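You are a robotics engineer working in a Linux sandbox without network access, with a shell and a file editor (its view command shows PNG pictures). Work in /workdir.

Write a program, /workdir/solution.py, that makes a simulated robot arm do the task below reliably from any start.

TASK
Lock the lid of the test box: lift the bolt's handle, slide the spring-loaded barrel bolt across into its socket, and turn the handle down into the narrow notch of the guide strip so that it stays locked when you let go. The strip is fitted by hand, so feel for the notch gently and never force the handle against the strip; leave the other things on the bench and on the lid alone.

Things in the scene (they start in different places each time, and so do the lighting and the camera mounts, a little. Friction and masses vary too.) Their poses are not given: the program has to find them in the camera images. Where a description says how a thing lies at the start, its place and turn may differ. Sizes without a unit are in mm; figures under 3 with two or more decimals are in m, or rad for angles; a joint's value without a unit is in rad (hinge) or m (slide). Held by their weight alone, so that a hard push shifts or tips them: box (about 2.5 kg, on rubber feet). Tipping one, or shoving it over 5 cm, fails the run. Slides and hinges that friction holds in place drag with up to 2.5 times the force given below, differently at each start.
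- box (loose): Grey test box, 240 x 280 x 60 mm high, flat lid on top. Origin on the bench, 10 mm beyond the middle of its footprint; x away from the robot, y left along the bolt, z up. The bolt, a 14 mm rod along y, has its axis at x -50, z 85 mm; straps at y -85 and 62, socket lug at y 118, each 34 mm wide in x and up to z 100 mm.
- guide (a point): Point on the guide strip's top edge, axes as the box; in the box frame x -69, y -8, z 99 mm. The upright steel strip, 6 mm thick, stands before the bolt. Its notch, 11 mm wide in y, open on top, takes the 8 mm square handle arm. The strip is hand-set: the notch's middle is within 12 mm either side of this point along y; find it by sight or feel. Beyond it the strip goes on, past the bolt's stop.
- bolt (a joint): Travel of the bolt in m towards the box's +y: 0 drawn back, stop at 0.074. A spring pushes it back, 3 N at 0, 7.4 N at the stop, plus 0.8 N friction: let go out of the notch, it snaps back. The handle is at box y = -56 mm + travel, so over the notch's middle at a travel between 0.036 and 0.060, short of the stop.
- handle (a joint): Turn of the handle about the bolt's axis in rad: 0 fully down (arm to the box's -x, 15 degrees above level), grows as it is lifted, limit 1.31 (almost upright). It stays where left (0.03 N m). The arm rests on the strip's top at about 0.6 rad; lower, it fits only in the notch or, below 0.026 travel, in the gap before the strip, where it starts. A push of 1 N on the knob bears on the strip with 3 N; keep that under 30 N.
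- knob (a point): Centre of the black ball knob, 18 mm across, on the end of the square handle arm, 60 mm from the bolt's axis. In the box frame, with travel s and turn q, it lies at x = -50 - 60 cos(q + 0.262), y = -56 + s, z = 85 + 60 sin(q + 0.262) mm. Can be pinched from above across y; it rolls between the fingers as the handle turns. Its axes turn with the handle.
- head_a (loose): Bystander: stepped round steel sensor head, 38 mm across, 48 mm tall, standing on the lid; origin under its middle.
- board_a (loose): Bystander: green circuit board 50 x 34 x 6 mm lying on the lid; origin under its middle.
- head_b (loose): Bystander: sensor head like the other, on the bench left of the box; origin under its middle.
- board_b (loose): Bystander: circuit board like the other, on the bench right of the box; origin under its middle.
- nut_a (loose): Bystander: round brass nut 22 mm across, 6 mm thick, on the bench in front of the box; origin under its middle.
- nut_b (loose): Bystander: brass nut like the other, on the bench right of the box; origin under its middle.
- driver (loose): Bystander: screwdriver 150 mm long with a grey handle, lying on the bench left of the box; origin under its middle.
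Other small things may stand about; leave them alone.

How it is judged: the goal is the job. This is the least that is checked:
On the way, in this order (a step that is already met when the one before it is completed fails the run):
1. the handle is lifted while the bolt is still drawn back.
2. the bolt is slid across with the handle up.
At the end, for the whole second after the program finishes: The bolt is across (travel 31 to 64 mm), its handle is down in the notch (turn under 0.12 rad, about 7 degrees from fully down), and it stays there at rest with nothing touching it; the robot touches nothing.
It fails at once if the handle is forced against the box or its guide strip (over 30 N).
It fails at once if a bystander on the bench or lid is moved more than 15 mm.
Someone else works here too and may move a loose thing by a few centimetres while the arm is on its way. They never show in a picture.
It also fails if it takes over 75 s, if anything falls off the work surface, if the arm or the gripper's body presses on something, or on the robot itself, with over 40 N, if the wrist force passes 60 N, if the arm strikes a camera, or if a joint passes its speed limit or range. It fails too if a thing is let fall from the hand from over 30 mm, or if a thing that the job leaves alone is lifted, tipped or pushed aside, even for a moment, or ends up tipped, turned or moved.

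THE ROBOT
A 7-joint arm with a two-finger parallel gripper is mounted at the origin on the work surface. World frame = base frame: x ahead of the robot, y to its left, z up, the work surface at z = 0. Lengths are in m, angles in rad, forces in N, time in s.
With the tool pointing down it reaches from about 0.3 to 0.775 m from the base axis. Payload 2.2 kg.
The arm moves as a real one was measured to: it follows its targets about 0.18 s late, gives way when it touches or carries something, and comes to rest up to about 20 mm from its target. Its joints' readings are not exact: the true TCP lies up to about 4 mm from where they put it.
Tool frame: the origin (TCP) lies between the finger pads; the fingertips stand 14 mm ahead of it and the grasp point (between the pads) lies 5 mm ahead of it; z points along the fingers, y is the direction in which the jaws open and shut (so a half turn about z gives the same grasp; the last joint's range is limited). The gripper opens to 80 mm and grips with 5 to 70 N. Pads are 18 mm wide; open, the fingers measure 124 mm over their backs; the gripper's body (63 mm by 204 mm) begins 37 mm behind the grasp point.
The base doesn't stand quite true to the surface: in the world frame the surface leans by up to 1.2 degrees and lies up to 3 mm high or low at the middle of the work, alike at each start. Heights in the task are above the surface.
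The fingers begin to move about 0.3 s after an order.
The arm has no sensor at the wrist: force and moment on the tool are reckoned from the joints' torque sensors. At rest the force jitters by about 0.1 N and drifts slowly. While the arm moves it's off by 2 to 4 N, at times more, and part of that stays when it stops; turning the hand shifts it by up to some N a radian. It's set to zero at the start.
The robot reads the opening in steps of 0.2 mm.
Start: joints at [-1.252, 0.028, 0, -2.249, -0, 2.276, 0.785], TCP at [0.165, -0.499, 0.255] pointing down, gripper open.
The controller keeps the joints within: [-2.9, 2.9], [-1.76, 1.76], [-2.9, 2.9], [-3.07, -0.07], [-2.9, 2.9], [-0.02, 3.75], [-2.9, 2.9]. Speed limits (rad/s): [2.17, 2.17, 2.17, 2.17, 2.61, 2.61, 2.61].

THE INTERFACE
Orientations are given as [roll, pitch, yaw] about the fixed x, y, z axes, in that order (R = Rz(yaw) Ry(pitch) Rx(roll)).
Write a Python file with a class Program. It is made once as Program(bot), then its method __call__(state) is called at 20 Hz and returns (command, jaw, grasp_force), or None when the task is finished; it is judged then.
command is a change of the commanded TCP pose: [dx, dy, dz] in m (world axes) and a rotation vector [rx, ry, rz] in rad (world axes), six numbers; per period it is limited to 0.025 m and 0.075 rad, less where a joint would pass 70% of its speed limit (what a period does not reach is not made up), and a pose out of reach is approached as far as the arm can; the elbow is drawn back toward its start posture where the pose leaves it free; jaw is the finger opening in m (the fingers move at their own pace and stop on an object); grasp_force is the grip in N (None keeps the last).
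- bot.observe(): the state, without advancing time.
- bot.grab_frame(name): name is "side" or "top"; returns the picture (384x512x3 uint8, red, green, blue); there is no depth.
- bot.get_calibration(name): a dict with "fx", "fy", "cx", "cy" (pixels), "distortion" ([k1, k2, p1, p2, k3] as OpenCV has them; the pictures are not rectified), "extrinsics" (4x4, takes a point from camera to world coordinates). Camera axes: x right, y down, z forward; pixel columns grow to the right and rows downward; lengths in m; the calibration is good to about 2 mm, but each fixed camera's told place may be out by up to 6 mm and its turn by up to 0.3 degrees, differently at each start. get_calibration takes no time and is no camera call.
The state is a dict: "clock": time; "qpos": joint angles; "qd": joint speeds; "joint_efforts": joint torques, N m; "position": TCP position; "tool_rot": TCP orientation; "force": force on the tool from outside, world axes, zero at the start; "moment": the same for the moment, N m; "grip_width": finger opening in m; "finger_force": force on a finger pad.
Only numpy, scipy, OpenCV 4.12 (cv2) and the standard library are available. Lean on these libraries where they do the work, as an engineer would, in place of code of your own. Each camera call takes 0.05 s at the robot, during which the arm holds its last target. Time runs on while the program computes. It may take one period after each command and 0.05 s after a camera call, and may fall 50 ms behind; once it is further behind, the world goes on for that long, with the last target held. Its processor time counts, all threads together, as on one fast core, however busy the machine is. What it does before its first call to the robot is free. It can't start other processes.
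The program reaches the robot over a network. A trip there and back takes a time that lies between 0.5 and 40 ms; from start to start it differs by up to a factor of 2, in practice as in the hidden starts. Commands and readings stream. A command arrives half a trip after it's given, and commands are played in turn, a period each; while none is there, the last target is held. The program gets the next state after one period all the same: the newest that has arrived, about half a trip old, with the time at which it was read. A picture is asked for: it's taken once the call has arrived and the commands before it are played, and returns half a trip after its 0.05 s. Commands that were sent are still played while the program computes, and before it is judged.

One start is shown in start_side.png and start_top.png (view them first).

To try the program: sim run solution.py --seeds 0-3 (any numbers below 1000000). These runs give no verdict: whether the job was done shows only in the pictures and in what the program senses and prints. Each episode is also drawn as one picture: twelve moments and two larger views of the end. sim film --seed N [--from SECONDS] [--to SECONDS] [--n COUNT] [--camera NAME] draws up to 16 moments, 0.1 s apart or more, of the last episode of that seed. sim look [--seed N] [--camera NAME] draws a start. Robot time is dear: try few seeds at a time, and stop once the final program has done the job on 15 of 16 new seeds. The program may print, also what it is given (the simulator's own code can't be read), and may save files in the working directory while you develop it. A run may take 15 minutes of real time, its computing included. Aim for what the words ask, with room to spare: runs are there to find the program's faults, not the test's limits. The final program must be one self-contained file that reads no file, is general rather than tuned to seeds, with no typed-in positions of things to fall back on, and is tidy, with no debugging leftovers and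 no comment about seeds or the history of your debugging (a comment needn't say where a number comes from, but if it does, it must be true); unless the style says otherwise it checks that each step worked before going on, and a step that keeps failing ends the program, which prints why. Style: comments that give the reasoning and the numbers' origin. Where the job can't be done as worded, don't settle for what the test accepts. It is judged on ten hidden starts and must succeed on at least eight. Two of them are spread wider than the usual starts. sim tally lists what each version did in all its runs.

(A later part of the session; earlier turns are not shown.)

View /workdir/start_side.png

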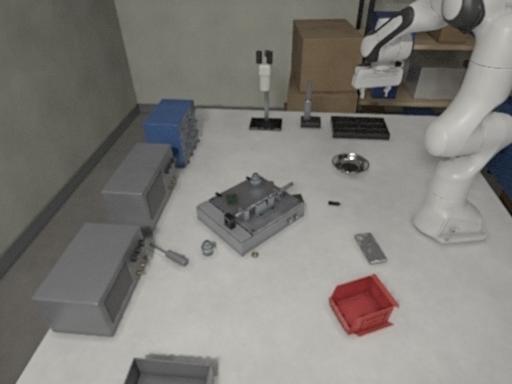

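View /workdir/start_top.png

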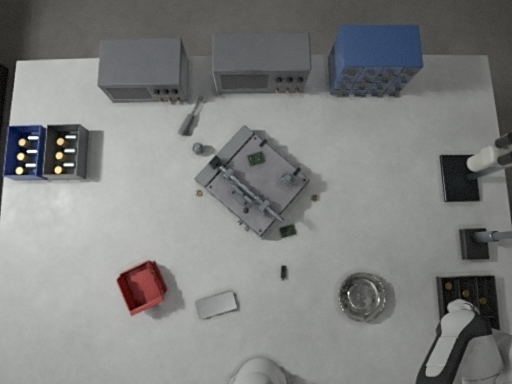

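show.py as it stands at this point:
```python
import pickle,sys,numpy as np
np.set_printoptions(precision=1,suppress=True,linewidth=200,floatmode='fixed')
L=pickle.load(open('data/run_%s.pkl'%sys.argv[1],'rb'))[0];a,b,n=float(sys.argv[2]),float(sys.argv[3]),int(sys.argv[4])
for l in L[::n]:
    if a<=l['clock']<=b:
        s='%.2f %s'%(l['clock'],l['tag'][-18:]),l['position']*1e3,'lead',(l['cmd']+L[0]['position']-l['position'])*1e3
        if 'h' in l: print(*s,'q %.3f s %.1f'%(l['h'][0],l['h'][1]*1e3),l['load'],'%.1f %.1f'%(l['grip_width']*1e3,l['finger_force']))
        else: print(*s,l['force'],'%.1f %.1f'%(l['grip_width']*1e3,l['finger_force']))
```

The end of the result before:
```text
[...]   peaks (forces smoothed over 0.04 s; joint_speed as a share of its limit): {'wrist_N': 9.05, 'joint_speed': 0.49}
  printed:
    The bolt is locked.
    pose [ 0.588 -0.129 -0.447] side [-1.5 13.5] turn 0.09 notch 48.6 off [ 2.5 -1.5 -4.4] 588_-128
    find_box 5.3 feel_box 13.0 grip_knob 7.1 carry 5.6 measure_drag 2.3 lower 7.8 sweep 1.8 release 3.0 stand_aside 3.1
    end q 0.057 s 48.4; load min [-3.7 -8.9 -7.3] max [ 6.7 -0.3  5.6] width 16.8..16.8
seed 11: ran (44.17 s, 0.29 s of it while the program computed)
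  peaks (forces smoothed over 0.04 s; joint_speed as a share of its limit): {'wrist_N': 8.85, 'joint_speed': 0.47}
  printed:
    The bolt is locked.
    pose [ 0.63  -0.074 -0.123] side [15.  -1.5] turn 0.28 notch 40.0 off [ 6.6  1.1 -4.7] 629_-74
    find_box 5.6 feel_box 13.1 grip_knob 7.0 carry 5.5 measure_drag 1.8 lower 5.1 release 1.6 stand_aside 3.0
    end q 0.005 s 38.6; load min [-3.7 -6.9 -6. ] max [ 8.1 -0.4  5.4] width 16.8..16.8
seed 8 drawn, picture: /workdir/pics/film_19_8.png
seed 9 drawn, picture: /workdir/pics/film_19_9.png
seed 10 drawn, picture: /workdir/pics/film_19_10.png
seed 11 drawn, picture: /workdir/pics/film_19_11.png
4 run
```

```bash
cd /workdir; python3 - <<'E'
import pickle,numpy as np
np.set_printoptions(precision=2,suppress=True,linewidth=200)
L=pickle.load(open('data/run_614_175.pkl','rb'))[0]
for l in L[:190:8]:print(round(l['clock'],1),l['position']*1e3,l['qpos'],l['tool_rot'])
E
python3 show.py 588_-128 31 47 3
```

View /workdir/pics/film_19_8.png

```text
0.0 [ 164.09 -497.17  253.15] [-1.25  0.03  0.   -2.25  0.    2.28  0.79] [-3.14  0.   -1.25]
1.1 [ 164.61 -495.72  251.82] [-1.25  0.03  0.   -2.26 -0.    2.28  0.8 ] [ 3.14  0.01 -1.26]
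1.4 [ 193.02 -468.9   244.04] [-1.21  0.    0.03 -2.3  -0.    2.29  1.02] [ 3.14  0.02 -1.42]
1.9 [ 235.71 -408.71  242.03] [-1.15 -0.09  0.1  -2.42  0.    2.31  1.45] [ 3.12  0.01 -1.71]
2.2 [ 296.25 -330.01  230.24] [-1.06 -0.15  0.23 -2.52  0.04  2.35  2.02] [ 3.12  0.   -2.11]
2.6 [ 362.88 -241.34  220.72] [-0.96 -0.16  0.38 -2.56  0.08  2.38  2.7 ] [ 3.12 -0.01 -2.56]
3.0 [ 394.92 -201.25  219.16] [-1.34 -0.21  0.87 -2.55  0.28  2.4   2.87] [ 3.13  0.02 -2.77]
3.5 [ 444.39 -146.25  228.55] [-1.74 -0.54  1.38 -2.45  0.8   2.22  2.87] [ 3.09  0.08 -2.99]
3.9 [ 461.53 -106.79  220.56] [-1.84 -1.12  1.43 -2.36  1.23  1.75  2.88] [3.06 0.05 3.12]
4.2 [ 459.01 -125.89  222.86] [-1.98 -1.65  1.31 -2.34  1.51  1.31  2.88] [3.09 0.04 3.02]
4.7 [ 456.29 -136.05  208.29] [-2.   -1.74  1.33 -2.34  1.55  1.28  2.88] [3.14 0.02 3.01]
5.0 [ 461.23 -131.13  195.17] [-2.   -1.74  1.35 -2.33  1.58  1.28  2.88] [3.12 0.02 3.02]
5.5 [ 467.53 -126.03  180.96] [-1.99 -1.74  1.39 -2.32  1.61  1.3   2.88] [3.11 0.02 3.04]
5.8 [ 474.79 -122.92  176.34] [-1.99 -1.74  1.4  -2.31  1.62  1.31  2.88] [3.11 0.02 3.06]
6.2 [ 484.33 -117.56  172.6 ] [-1.97 -1.67  1.43 -2.3   1.6   1.4   2.88] [3.12 0.03 3.08]
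6.7 [ 491.46 -111.75  173.83] [-1.97 -1.66  1.43 -2.28  1.6   1.4   2.88] [3.11 0.04 3.1 ]
7.0 [ 499.07 -106.28  175.05] [-1.97 -1.65  1.43 -2.26  1.6   1.41  2.88] [3.11 0.04 3.12]
7.5 [ 506.59 -100.8   173.99] [-1.97 -1.63  1.44 -2.24  1.6   1.42  2.88] [3.11 0.05 3.13]
7.8 [514.11 -94.89 173.76] [-1.97 -1.62  1.45 -2.22  1.6   1.43  2.88] [ 3.1   0.05 -3.13]
8.2 [521.55 -88.87 173.55] [-1.97 -1.6   1.45 -2.2   1.6   1.44  2.88] [ 3.1   0.05 -3.12]
8.7 [527.89 -84.45 173.05] [-1.97 -1.59  1.46 -2.19  1.59  1.46  2.88] [ 3.1   0.06 -3.1 ]
9.1 [528.38 -83.6  173.78] [-1.97 -1.57  1.46 -2.19  1.59  1.47  2.88] [ 3.09  0.06 -3.1 ]
9.4 [528.35 -83.6  173.61] [-1.97 -1.57  1.46 -2.19  1.59  1.47  2.88] [ 3.09  0.06 -3.1 ]
9.8 [530.3  -83.53 195.18] [-1.97 -1.57  1.42 -2.18  1.58  1.43  2.88] [ 3.09  0.07 -3.1 ]
31.03 andle/measure_drag [ 524.2 -108.9  145.4] lead [13.1 14.4  3.1] q 1.000 s 48.0 [-0.8 -8.1  1.2] 16.8 15.0
31.18 andle/measure_drag [ 524.2 -108.6  145.4] lead [11.5 14.9  2.6] q 0.999 s 48.3 [-0.3 -7.9  1.0] 16.8 15.0
31.33 andle/measure_drag [ 524.3 -108.4  145.4] lead [ 9.9 15.5  2.0] q 0.998 s 48.5 [ 0.3 -7.9  0.6] 16.8 15.0
31.48 andle/measure_drag [ 524.3 -107.9  145.3] lead [ 8.2 15.5  1.5] q 0.996 s 49.0 [ 0.5 -7.9  0.6] 16.8 15.0
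31.63 andle/measure_drag [ 524.4 -107.4  145.2] lead [ 6.4 15.4  1.0] q 0.993 s 49.4 [ 0.2 -8.0  0.7] 16.8 15.0
31.78 andle/measure_drag [ 524.4 -107.2  145.2] lead [ 4.6 15.5  0.5] q 0.992 s 49.7 [ 0.1 -7.9  1.0] 16.8 15.0
31.93 andle/measure_drag [ 524.4 -107.1  145.1] lead [ 2.9 15.6  0.1] q 0.990 s 49.8 [ 0.4 -7.8  1.3] 16.8 15.0
32.08 andle/measure_drag [ 524.1 -106.8  144.9] lead [ 1.2 15.6  0.1] q 0.984 s 49.9 [ 0.6 -7.6  3.0] 16.8 15.0
32.23 andle/measure_drag [ 523.9 -106.3  144.7] lead [-0.7 15.4  0.7] q 0.976 s 50.2 [ 0.7 -7.5  5.0] 16.8 15.0
32.38 andle/measure_drag [ 523.1 -105.9  144.3] lead [-2.1 15.2  1.7] q 0.961 s 50.3 [ 0.9 -7.4  5.4] 16.8 15.0
32.53 andle/measure_drag [ 521.5 -105.2  143.5] lead [-2.7 14.7  2.9] q 0.930 s 50.2 [ 0.9 -6.9  4.0] 16.8 15.0
32.68 andle/measure_drag [ 519.8 -104.4  142.6] lead [-3.0 14.2  3.7] q 0.897 s 50.2 [ 1.1 -6.3  3.3] 16.8 15.0
32.83 andle/measure_drag [ 518.2 -103.7  141.7] lead [-3.4 13.7  4.4] q 0.866 s 50.2 [ 1.7 -5.7  2.5] 16.8 15.0
32.98 andle/measure_drag [ 516.8 -103.2  140.9] lead [-3.8 13.5  4.7] q 0.838 s 49.9 [ 2.1 -5.6  2.1] 16.8 15.0
33.13 andle/measure_drag [ 515.5 -103.0  140.1] lead [-4.2 13.7  4.8] q 0.814 s 49.6 [ 2.3 -5.6  1.6] 16.8 15.0
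33.28 seat_handle/lower [ 514.2 -102.7  139.4] lead [-4.3 13.8  4.9] q 0.790 s 49.3 [ 2.1 -5.8  1.1] 16.8 15.0
33.43 seat_handle/lower [ 512.9 -102.4  138.6] lead [-4.4 14.1  4.9] q 0.766 s 49.0 [ 1.9 -5.9  1.4] 16.8 15.0
33.58 seat_handle/lower [ 511.7 -102.1  137.7] lead [-4.5 14.4  4.9] q 0.741 s 48.7 [ 2.0 -5.8  0.9] 16.8 15.0
33.73 seat_handle/lower [ 510.4 -101.6  136.7] lead [-4.4 14.5  5.1] q 0.714 s 48.6 [ 2.5 -5.6  0.0] 16.8 15.0
33.88 seat_handle/lower [ 509.2 -101.1  135.7] lead [-4.2 14.4  5.3] q 0.688 s 48.6 [ 2.9 -5.9 -0.5] 16.8 15.0
34.03 seat_handle/lower [ 508.2 -100.5  134.8] lead [-4.0 14.2  5.6] q 0.664 s 48.6 [ 3.4 -5.9 -0.7] 16.8 15.0
34.18 seat_handle/lower [ 507.4 -100.1  134.0] lead [-3.8 14.1  5.8] q 0.645 s 48.6 [ 3.6 -6.0 -0.6] 16.8 15.0
34.33 seat_handle/lower [506.7 -99.8 133.3] lead [-3.8 14.1  5.9] q 0.628 s 48.7 [ 4.0 -6.2 -0.6] 16.8 15.0
34.48 seat_handle/lower [506.1 -99.5 132.8] lead [-3.7 14.0  6.0] q 0.614 s 48.7 [ 4.2 -6.5 -0.9] 16.8 15.0
34.63 seat_handle/lower [505.6 -99.3 132.3] lead [-3.6 13.9  6.1] q 0.602 s 48.7 [ 4.2 -6.7 -1.3] 16.8 15.0
34.78 seat_handle/lower [505.2 -99.1 131.8] lead [-3.6 13.9  6.0] q 0.592 s 48.7 [ 4.2 -6.7 -1.6] 16.8 15.0
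34.93 seat_handle/lower [504.8 -98.9 131.4] lead [-3.6 13.8  5.8] q 0.582 s 48.7 [ 4.2 -6.4 -1.3] 16.8 15.0
35.08 seat_handle/lower [504.4 -98.7 131.0] lead [-3.6 13.8  5.8] q 0.572 s 48.7 [ 4.3 -6.4 -1.2] 16.8 15.0
35.23 seat_handle/lower [504.0 -98.5 130.6] lead [-3.5 13.8  5.8] q 0.562 s 48.7 [ 4.3 -6.6 -1.3] 16.8 15.0
35.38 seat_handle/lower [503.6 -98.3 130.2] lead [-3.6 13.8  5.6] q 0.553 s 48.7 [ 4.3 -6.6 -1.3] 16.8 15.0
35.53 seat_handle/lower [503.3 -98.2 129.8] lead [-3.6 13.8  5.5] q 0.545 s 48.7 [ 4.2 -6.6 -1.1] 16.8 15.0
35.68 seat_handle/lower [503.0 -98.0 129.4] lead [-3.6 13.8  5.4] q 0.536 s 48.6 [ 4.5 -6.6 -1.4] 16.8 15.0
35.83 seat_handle/lower [502.6 -97.9 129.1] lead [-3.5 13.7  5.3] q 0.528 s 48.6 [ 4.6 -6.4 -1.7] 16.8 15.0
35.98 seat_handle/lower [502.3 -97.8 128.7] lead [-3.4 13.7  5.1] q 0.520 s 48.6 [ 4.7 -6.4 -1.7] 16.8 15.0
36.13 seat_handle/lower [502.1 -97.7 128.5] lead [-3.2 13.7  4.9] q 0.514 s 48.6 [ 4.8 -6.3 -1.7] 16.8 15.0
36.28 seat_handle/lower [501.9 -97.6 128.2] lead [-3.2 13.7  4.8] q 0.509 s 48.5 [ 4.9 -6.2 -1.6] 16.8 15.0
36.43 seat_handle/lower [501.7 -97.6 128.0] lead [-3.1 13.7  4.6] q 0.504 s 48.5 [ 5.0 -6.4 -1.5] 16.8 15.0
36.58 seat_handle/lower [501.5 -97.5 127.8] lead [-2.9 13.8  4.5] q 0.500 s 48.5 [ 5.0 -6.6 -1.5] 16.8 15.0
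36.73 seat_handle/lower [501.4 -97.4 127.6] lead [-2.9 13.8  4.3] q 0.496 s 48.5 [ 5.0 -6.6 -1.4] 16.8 15.0
36.88 seat_handle/lower [501.3 -97.4 127.5] lead [-2.9 13.8  4.2] q 0.493 s 48.5 [ 5.2 -6.6 -1.5] 16.8 15.0
37.03 seat_handle/lower [501.2 -97.3 127.4] lead [-2.8 13.8  4.1] q 0.490 s 48.5 [ 5.3 -6.6 -1.4] 16.8 15.0
37.18 seat_handle/sweep [501.1 -97.3 127.3] lead [-2.4 14.5  4.0] q 0.488 s 48.5 [ 5.3 -6.6 -1.4] 16.8 15.0
37.33 seat_handle/sweep [501.1 -97.2 127.2] lead [-2.1 15.0  3.8] q 0.487 s 48.6 [ 5.3 -6.7 -1.3] 16.8 15.0
37.48 seat_handle/sweep [501.1 -97.2 127.2] lead [-2.0 15.4  3.6] q 0.486 s 48.6 [ 5.3 -7.0 -1.5] 16.8 15.0
37.63 seat_handle/sweep [501.0 -97.1 127.1] lead [-1.5 16.1  3.4] q 0.484 s 48.6 [ 5.2 -7.2 -1.6] 16.8 15.0
37.78 seat_handle/sweep [500.9 -97.1 127.1] lead [-1.3 16.5  3.1] q 0.482 s 48.6 [ 5.0 -7.5 -1.8] 16.8 15.0
37.93 seat_handle/sweep [500.9 -97.0 127.0] lead [-0.9 17.2  2.8] q 0.481 s 48.7 [ 5.0 -7.6 -1.8] 16.8 15.0
38.08 seat_handle/sweep [500.8 -96.9 126.9] lead [-0.7 17.6  2.4] q 0.479 s 48.7 [ 4.8 -7.8 -2.0] 16.8 15.0
38.23 seat_handle/sweep [500.9 -96.7 126.9] lead [-0.5 18.0  1.9] q 0.479 s 49.0 [ 4.7 -8.1 -2.3] 16.8 15.0
38.38 seat_handle/sweep [501.1 -96.2 126.9] lead [-0.5 18.1  1.2] q 0.478 s 49.5 [ 4.4 -8.2 -2.6] 16.8 15.0
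38.53 seat_handle/sweep [501.2 -95.8 126.8] lead [-0.4 18.3  0.4] q 0.477 s 49.9 [ 4.1 -8.4 -2.8] 16.8 15.0
38.68 seat_handle/sweep [501.1 -94.7 126.6] lead [-0.1 17.8 -0.3] q 0.467 s 50.8 [ 3.9 -8.5 -2.4] 16.8 15.0
38.83 seat_handle/sweep [500.9 -93.8 126.2] lead [-0.9 15.2 -0.9] q 0.457 s 51.6 [ 3.7 -8.9 -2.8] 16.8 15.0
38.98 seat_handle/lower [500.5 -93.6 125.8] lead [-0.2 16.0 -1.5] q 0.446 s 51.6 [ 3.7 -8.0 -3.0] 16.8 15.0
39.13 seat_handle/lower [500.1 -93.3 125.2] lead [-0.2 15.0 -2.0] q 0.434 s 51.6 [ 3.8 -7.6 -2.7] 16.8 15.0
39.28 seat_handle/lower [499.5 -93.1 124.4] lead [ 0.2 15.3 -2.0] q 0.419 s 51.6 [ 3.8 -7.7 -1.8] 16.8 15.0
39.43 seat_handle/lower [499.1 -92.8 123.7] lead [ 0.2 15.0 -2.1] q 0.404 s 51.6 [ 3.6 -7.2 -1.3] 16.8 15.0
39.58 seat_handle/lower [498.6 -92.6 123.0] lead [ 0.1 15.0 -2.2] q 0.390 s 51.6 [ 3.5 -6.9 -1.2] 16.8 15.0
39.73 seat_handle/lower [498.1 -92.4 122.3] lead [ 0.1 15.1 -2.4] q 0.377 s 51.6 [ 3.4 -7.0 -1.1] 16.8 15.0
39.88 seat_handle/lower [497.7 -92.2 121.6] lead [-0.1 14.9 -2.6] q 0.362 s 51.6 [ 3.2 -7.0 -1.2] 16.8 15.0
40.03 seat_handle/lower [497.2 -91.9 120.7] lead [-0.1 15.1 -2.7] q 0.346 s 51.7 [ 3.1 -6.8 -1.2] 16.8 15.0
40.18 seat_handle/lower [496.7 -91.6 119.9] lead [-0.2 14.8 -2.9] q 0.329 s 51.7 [ 3.2 -6.7 -1.7] 16.8 15.0
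40.33 seat_handle/lower [496.2 -91.4 119.0] lead [ 0.1 14.8 -3.0] q 0.312 s 51.7 [ 3.3 -6.4 -2.0] 16.8 15.0
40.48 seat_handle/lower [495.7 -91.1 118.0] lead [ 0.2 14.5 -3.2] q 0.294 s 51.7 [ 3.1 -6.4 -2.1] 16.8 15.0
40.63 seat_handle/lower [495.2 -90.9 117.1] lead [ 0.4 14.4 -3.4] q 0.276 s 51.7 [ 3.3 -6.4 -2.1] 16.8 15.0
40.78 seat_handle/lower [494.7 -90.6 116.0] lead [ 0.6 14.2 -3.4] q 0.257 s 51.7 [ 3.5 -6.4 -1.4] 16.8 15.0
40.93 seat_handle/lower [494.2 -90.4 115.0] lead [ 0.6 14.1 -3.3] q 0.238 s 51.7 [ 3.2 -6.3 -1.1] 16.8 15.0
41.08 seat_handle/lower [493.8 -90.2 114.1] lead [ 0.5 14.1 -3.4] q 0.222 s 51.7 [ 3.2 -6.3 -1.3] 16.8 15.0
41.23 seat_handle/lower [493.4 -90.0 113.2] lead [ 0.5 14.0 -3.5] q 0.206 s 51.8 [ 3.3 -6.5 -1.2] 16.8 15.0
41.38 seat_handle/lower [493.0 -89.8 112.3] lead [ 0.5 13.9 -3.6] q 0.189 s 51.8 [ 3.2 -6.7 -1.4] 16.8 15.0
41.53 seat_handle/lower [492.6 -89.6 111.3] lead [ 0.5 13.8 -3.8] q 0.172 s 51.8 [ 3.0 -6.7 -1.5] 16.8 15.0
41.68 seat_handle/lower [492.3 -89.4 110.3] lead [ 0.5 13.6 -3.9] q 0.155 s 51.8 [ 3.0 -6.5 -1.5] 16.8 15.0
41.83 seat_handle/lower [491.9 -89.2 109.3] lead [ 0.5 13.5 -4.1] q 0.136 s 51.8 [ 2.9 -6.5 -1.6] 16.8 15.0
41.98 seat_handle/lower [491.5 -89.0 108.1] lead [ 0.6 13.3 -4.3] q 0.117 s 51.8 [ 2.8 -6.4 -1.9] 16.8 15.0
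42.13 seat_handle/lower [491.1 -88.8 107.0] lead [ 0.7 13.1 -4.5] q 0.096 s 51.8 [ 2.5 -6.6 -2.0] 16.8 15.0
42.28 seat_handle/lower [490.8 -88.7 105.7] lead [ 0.9 12.9 -4.8] q 0.074 s 51.8 [ 2.4 -6.4 -2.3] 16.8 15.0
42.43 seat_handle/lower [490.5 -88.5 104.5] lead [ 1.1 12.6 -5.0] q 0.055 s 51.9 [ 3.1 -6.5 -2.1] 16.8 15.0
42.58 seat_handle/lower [490.5 -88.5 104.5] lead [ 0.9 12.6 -5.7] q 0.055 s 51.9 [ 4.9 -6.9 -0.4] 16.8 15.0
42.73 seat_handle/lower [490.5 -88.5 104.5] lead [ 0.8 12.5 -5.8] q 0.054 s 51.9 [ 5.5 -6.9  0.1] 16.8 15.0
42.88 release [490.5 -88.5 104.5] lead [ 0.6 11.6 -5.1] q 0.054 s 51.9 [ 5.9 -7.1  0.4] 16.8 15.0
43.03 release [490.5 -88.5 104.4] lead [ 0.5 10.4 -4.0] q 0.054 s 51.8 [ 6.1 -6.9  0.6] 16.8 15.0
43.18 release [490.4 -88.7 104.4] lead [ 0.3  9.4 -2.9] q 0.054 s 51.7 [ 6.1 -6.6  1.0] 16.8 15.0
43.33 release [490.3 -89.0 104.4] lead [ 0.1  8.6 -1.7] q 0.053 s 51.3 [ 6.3 -6.5  2.0] 16.8 15.0
43.48 release [490.1 -89.4 104.4] lead [-0.3  7.9 -0.2] q 0.053 s 50.9 [ 6.7 -6.3  3.1] 16.8 15.0
43.63 release [489.9 -90.0 104.4] lead [-0.8  7.5  1.1] q 0.053 s 50.2 [ 6.2 -6.2  2.9] 16.8 15.0
43.78 release [489.5 -90.8 104.5] lead [-0.9  7.2  2.1] q 0.054 s 49.3 [ 5.1 -5.8  1.8] 16.8 15.0
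43.93 release [489.2 -91.3 104.5] lead [-1.0  6.6  2.7] q 0.055 s 48.8 [ 4.2 -5.0  0.7] 16.8 15.0
44.08 release [489.2 -91.3 104.5] lead [-1.4  5.4  3.2] q 0.056 s 48.7 [ 3.6 -4.5  0.3] 16.8 15.0
44.23 release [489.2 -91.4 104.6] lead [-1.8  4.4  3.5] q 0.056 s 48.7 [ 3.4 -4.2  0.2] 16.8 15.0
44.38 release [489.2 -91.4 104.6] lead [-2.3  3.3  3.8] q 0.056 s 48.7 [ 3.1 -3.7  0.1] 16.8 15.0
44.53 release [489.2 -91.5 104.6] lead [-2.7  2.2  3.9] q 0.057 s 48.6 [ 2.8 -3.2 -0.1] 16.8 15.0
44.68 release [489.2 -91.5 104.6] lead [-3.2  1.1  4.1] q 0.057 s 48.6 [ 2.6 -2.7 -0.2] 16.8 15.0
44.83 release [489.2 -91.5 104.6] lead [-3.6  0.1  4.1] q 0.057 s 48.5 [ 2.5 -2.2 -0.4] 16.8 15.0
44.98 release [489.1 -91.6 104.6] lead [-4.1 -1.0  4.2] q 0.057 s 48.5 [ 2.3 -1.7 -0.5] 16.8 15.0
45.13 release [489.1 -91.6 104.6] lead [-4.6 -2.0  4.2] q 0.057 s 48.4 [ 2.2 -1.1 -0.7] 16.8 15.0
45.28 release/set_jaw [489.1 -91.7 104.6] lead [-4.6 -2.0  4.2] q 0.057 s 48.4 [ 2.0 -0.6 -0.8] 16.8 15.0
45.43 release/set_jaw [489.1 -91.7 104.6] lead [-4.6 -2.0  4.2] q 0.057 s 48.4 [ 2.0 -0.4 -0.8] 16.8 15.0
45.58 release/set_jaw [488.7 -91.8 104.4] lead [-4.2 -1.8  4.4] q 0.052 s 48.1 [ 1.0 -0.4 -1.6] 22.2 0.0
45.73 release/set_jaw [488.1 -91.9 104.0] lead [-3.6 -1.7  4.8] q 0.043 s 47.7 [-0.3 -0.4 -2.4] 36.8 0.0
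45.88 stand_aside/move [487.9 -91.9 103.9] lead [-3.4 -1.7  5.8] q 0.041 s 47.7 [-0.3 -0.3 -2.4] 48.8 0.0
46.03 stand_aside/move [487.9 -91.9 103.9] lead [-3.4 -1.7 18.3] q 0.041 s 47.7 [-0.3 -0.3 -2.4] 49.9 0.0
46.18 stand_aside/move [488.9 -92.1 106.1] lead [-5.0 -1.4 37.4] q 0.079 s 47.9 [-0.9 -0.5 -2.6] 49.9 0.0
46.33 stand_aside/move [490.3 -92.3 117.9] lead [-7.7 -1.0 50.8] q 0.258 s 48.3 [-0.8 -1.2 -3.1] 49.9 0.0
46.48 stand_aside/move [490.2 -92.2 140.9] lead [-8.2 -1.1 48.8] q 0.510 s 48.4 [-0.2 -0.4 -3.1] 49.9 0.0
46.63 stand_aside/move [488.9 -91.9 168.3] lead [-7.4 -1.4 31.8] q 0.696 s 48.1 [-0.4  0.3 -3.0] 49.9 0.0
46.78 stand_aside/move [487.3 -91.6 189.2] lead [-5.0 -1.9 11.4] q 0.786 s 47.7 [ 0.8  1.3 -2.2] 49.9 0.0
46.93 stand_aside/move [486.7 -91.6 197.2] lead [-4.0 -2.0  4.9] q 0.814 s 47.4 [ 0.6  1.4 -2.0] 49.9 0.0
```

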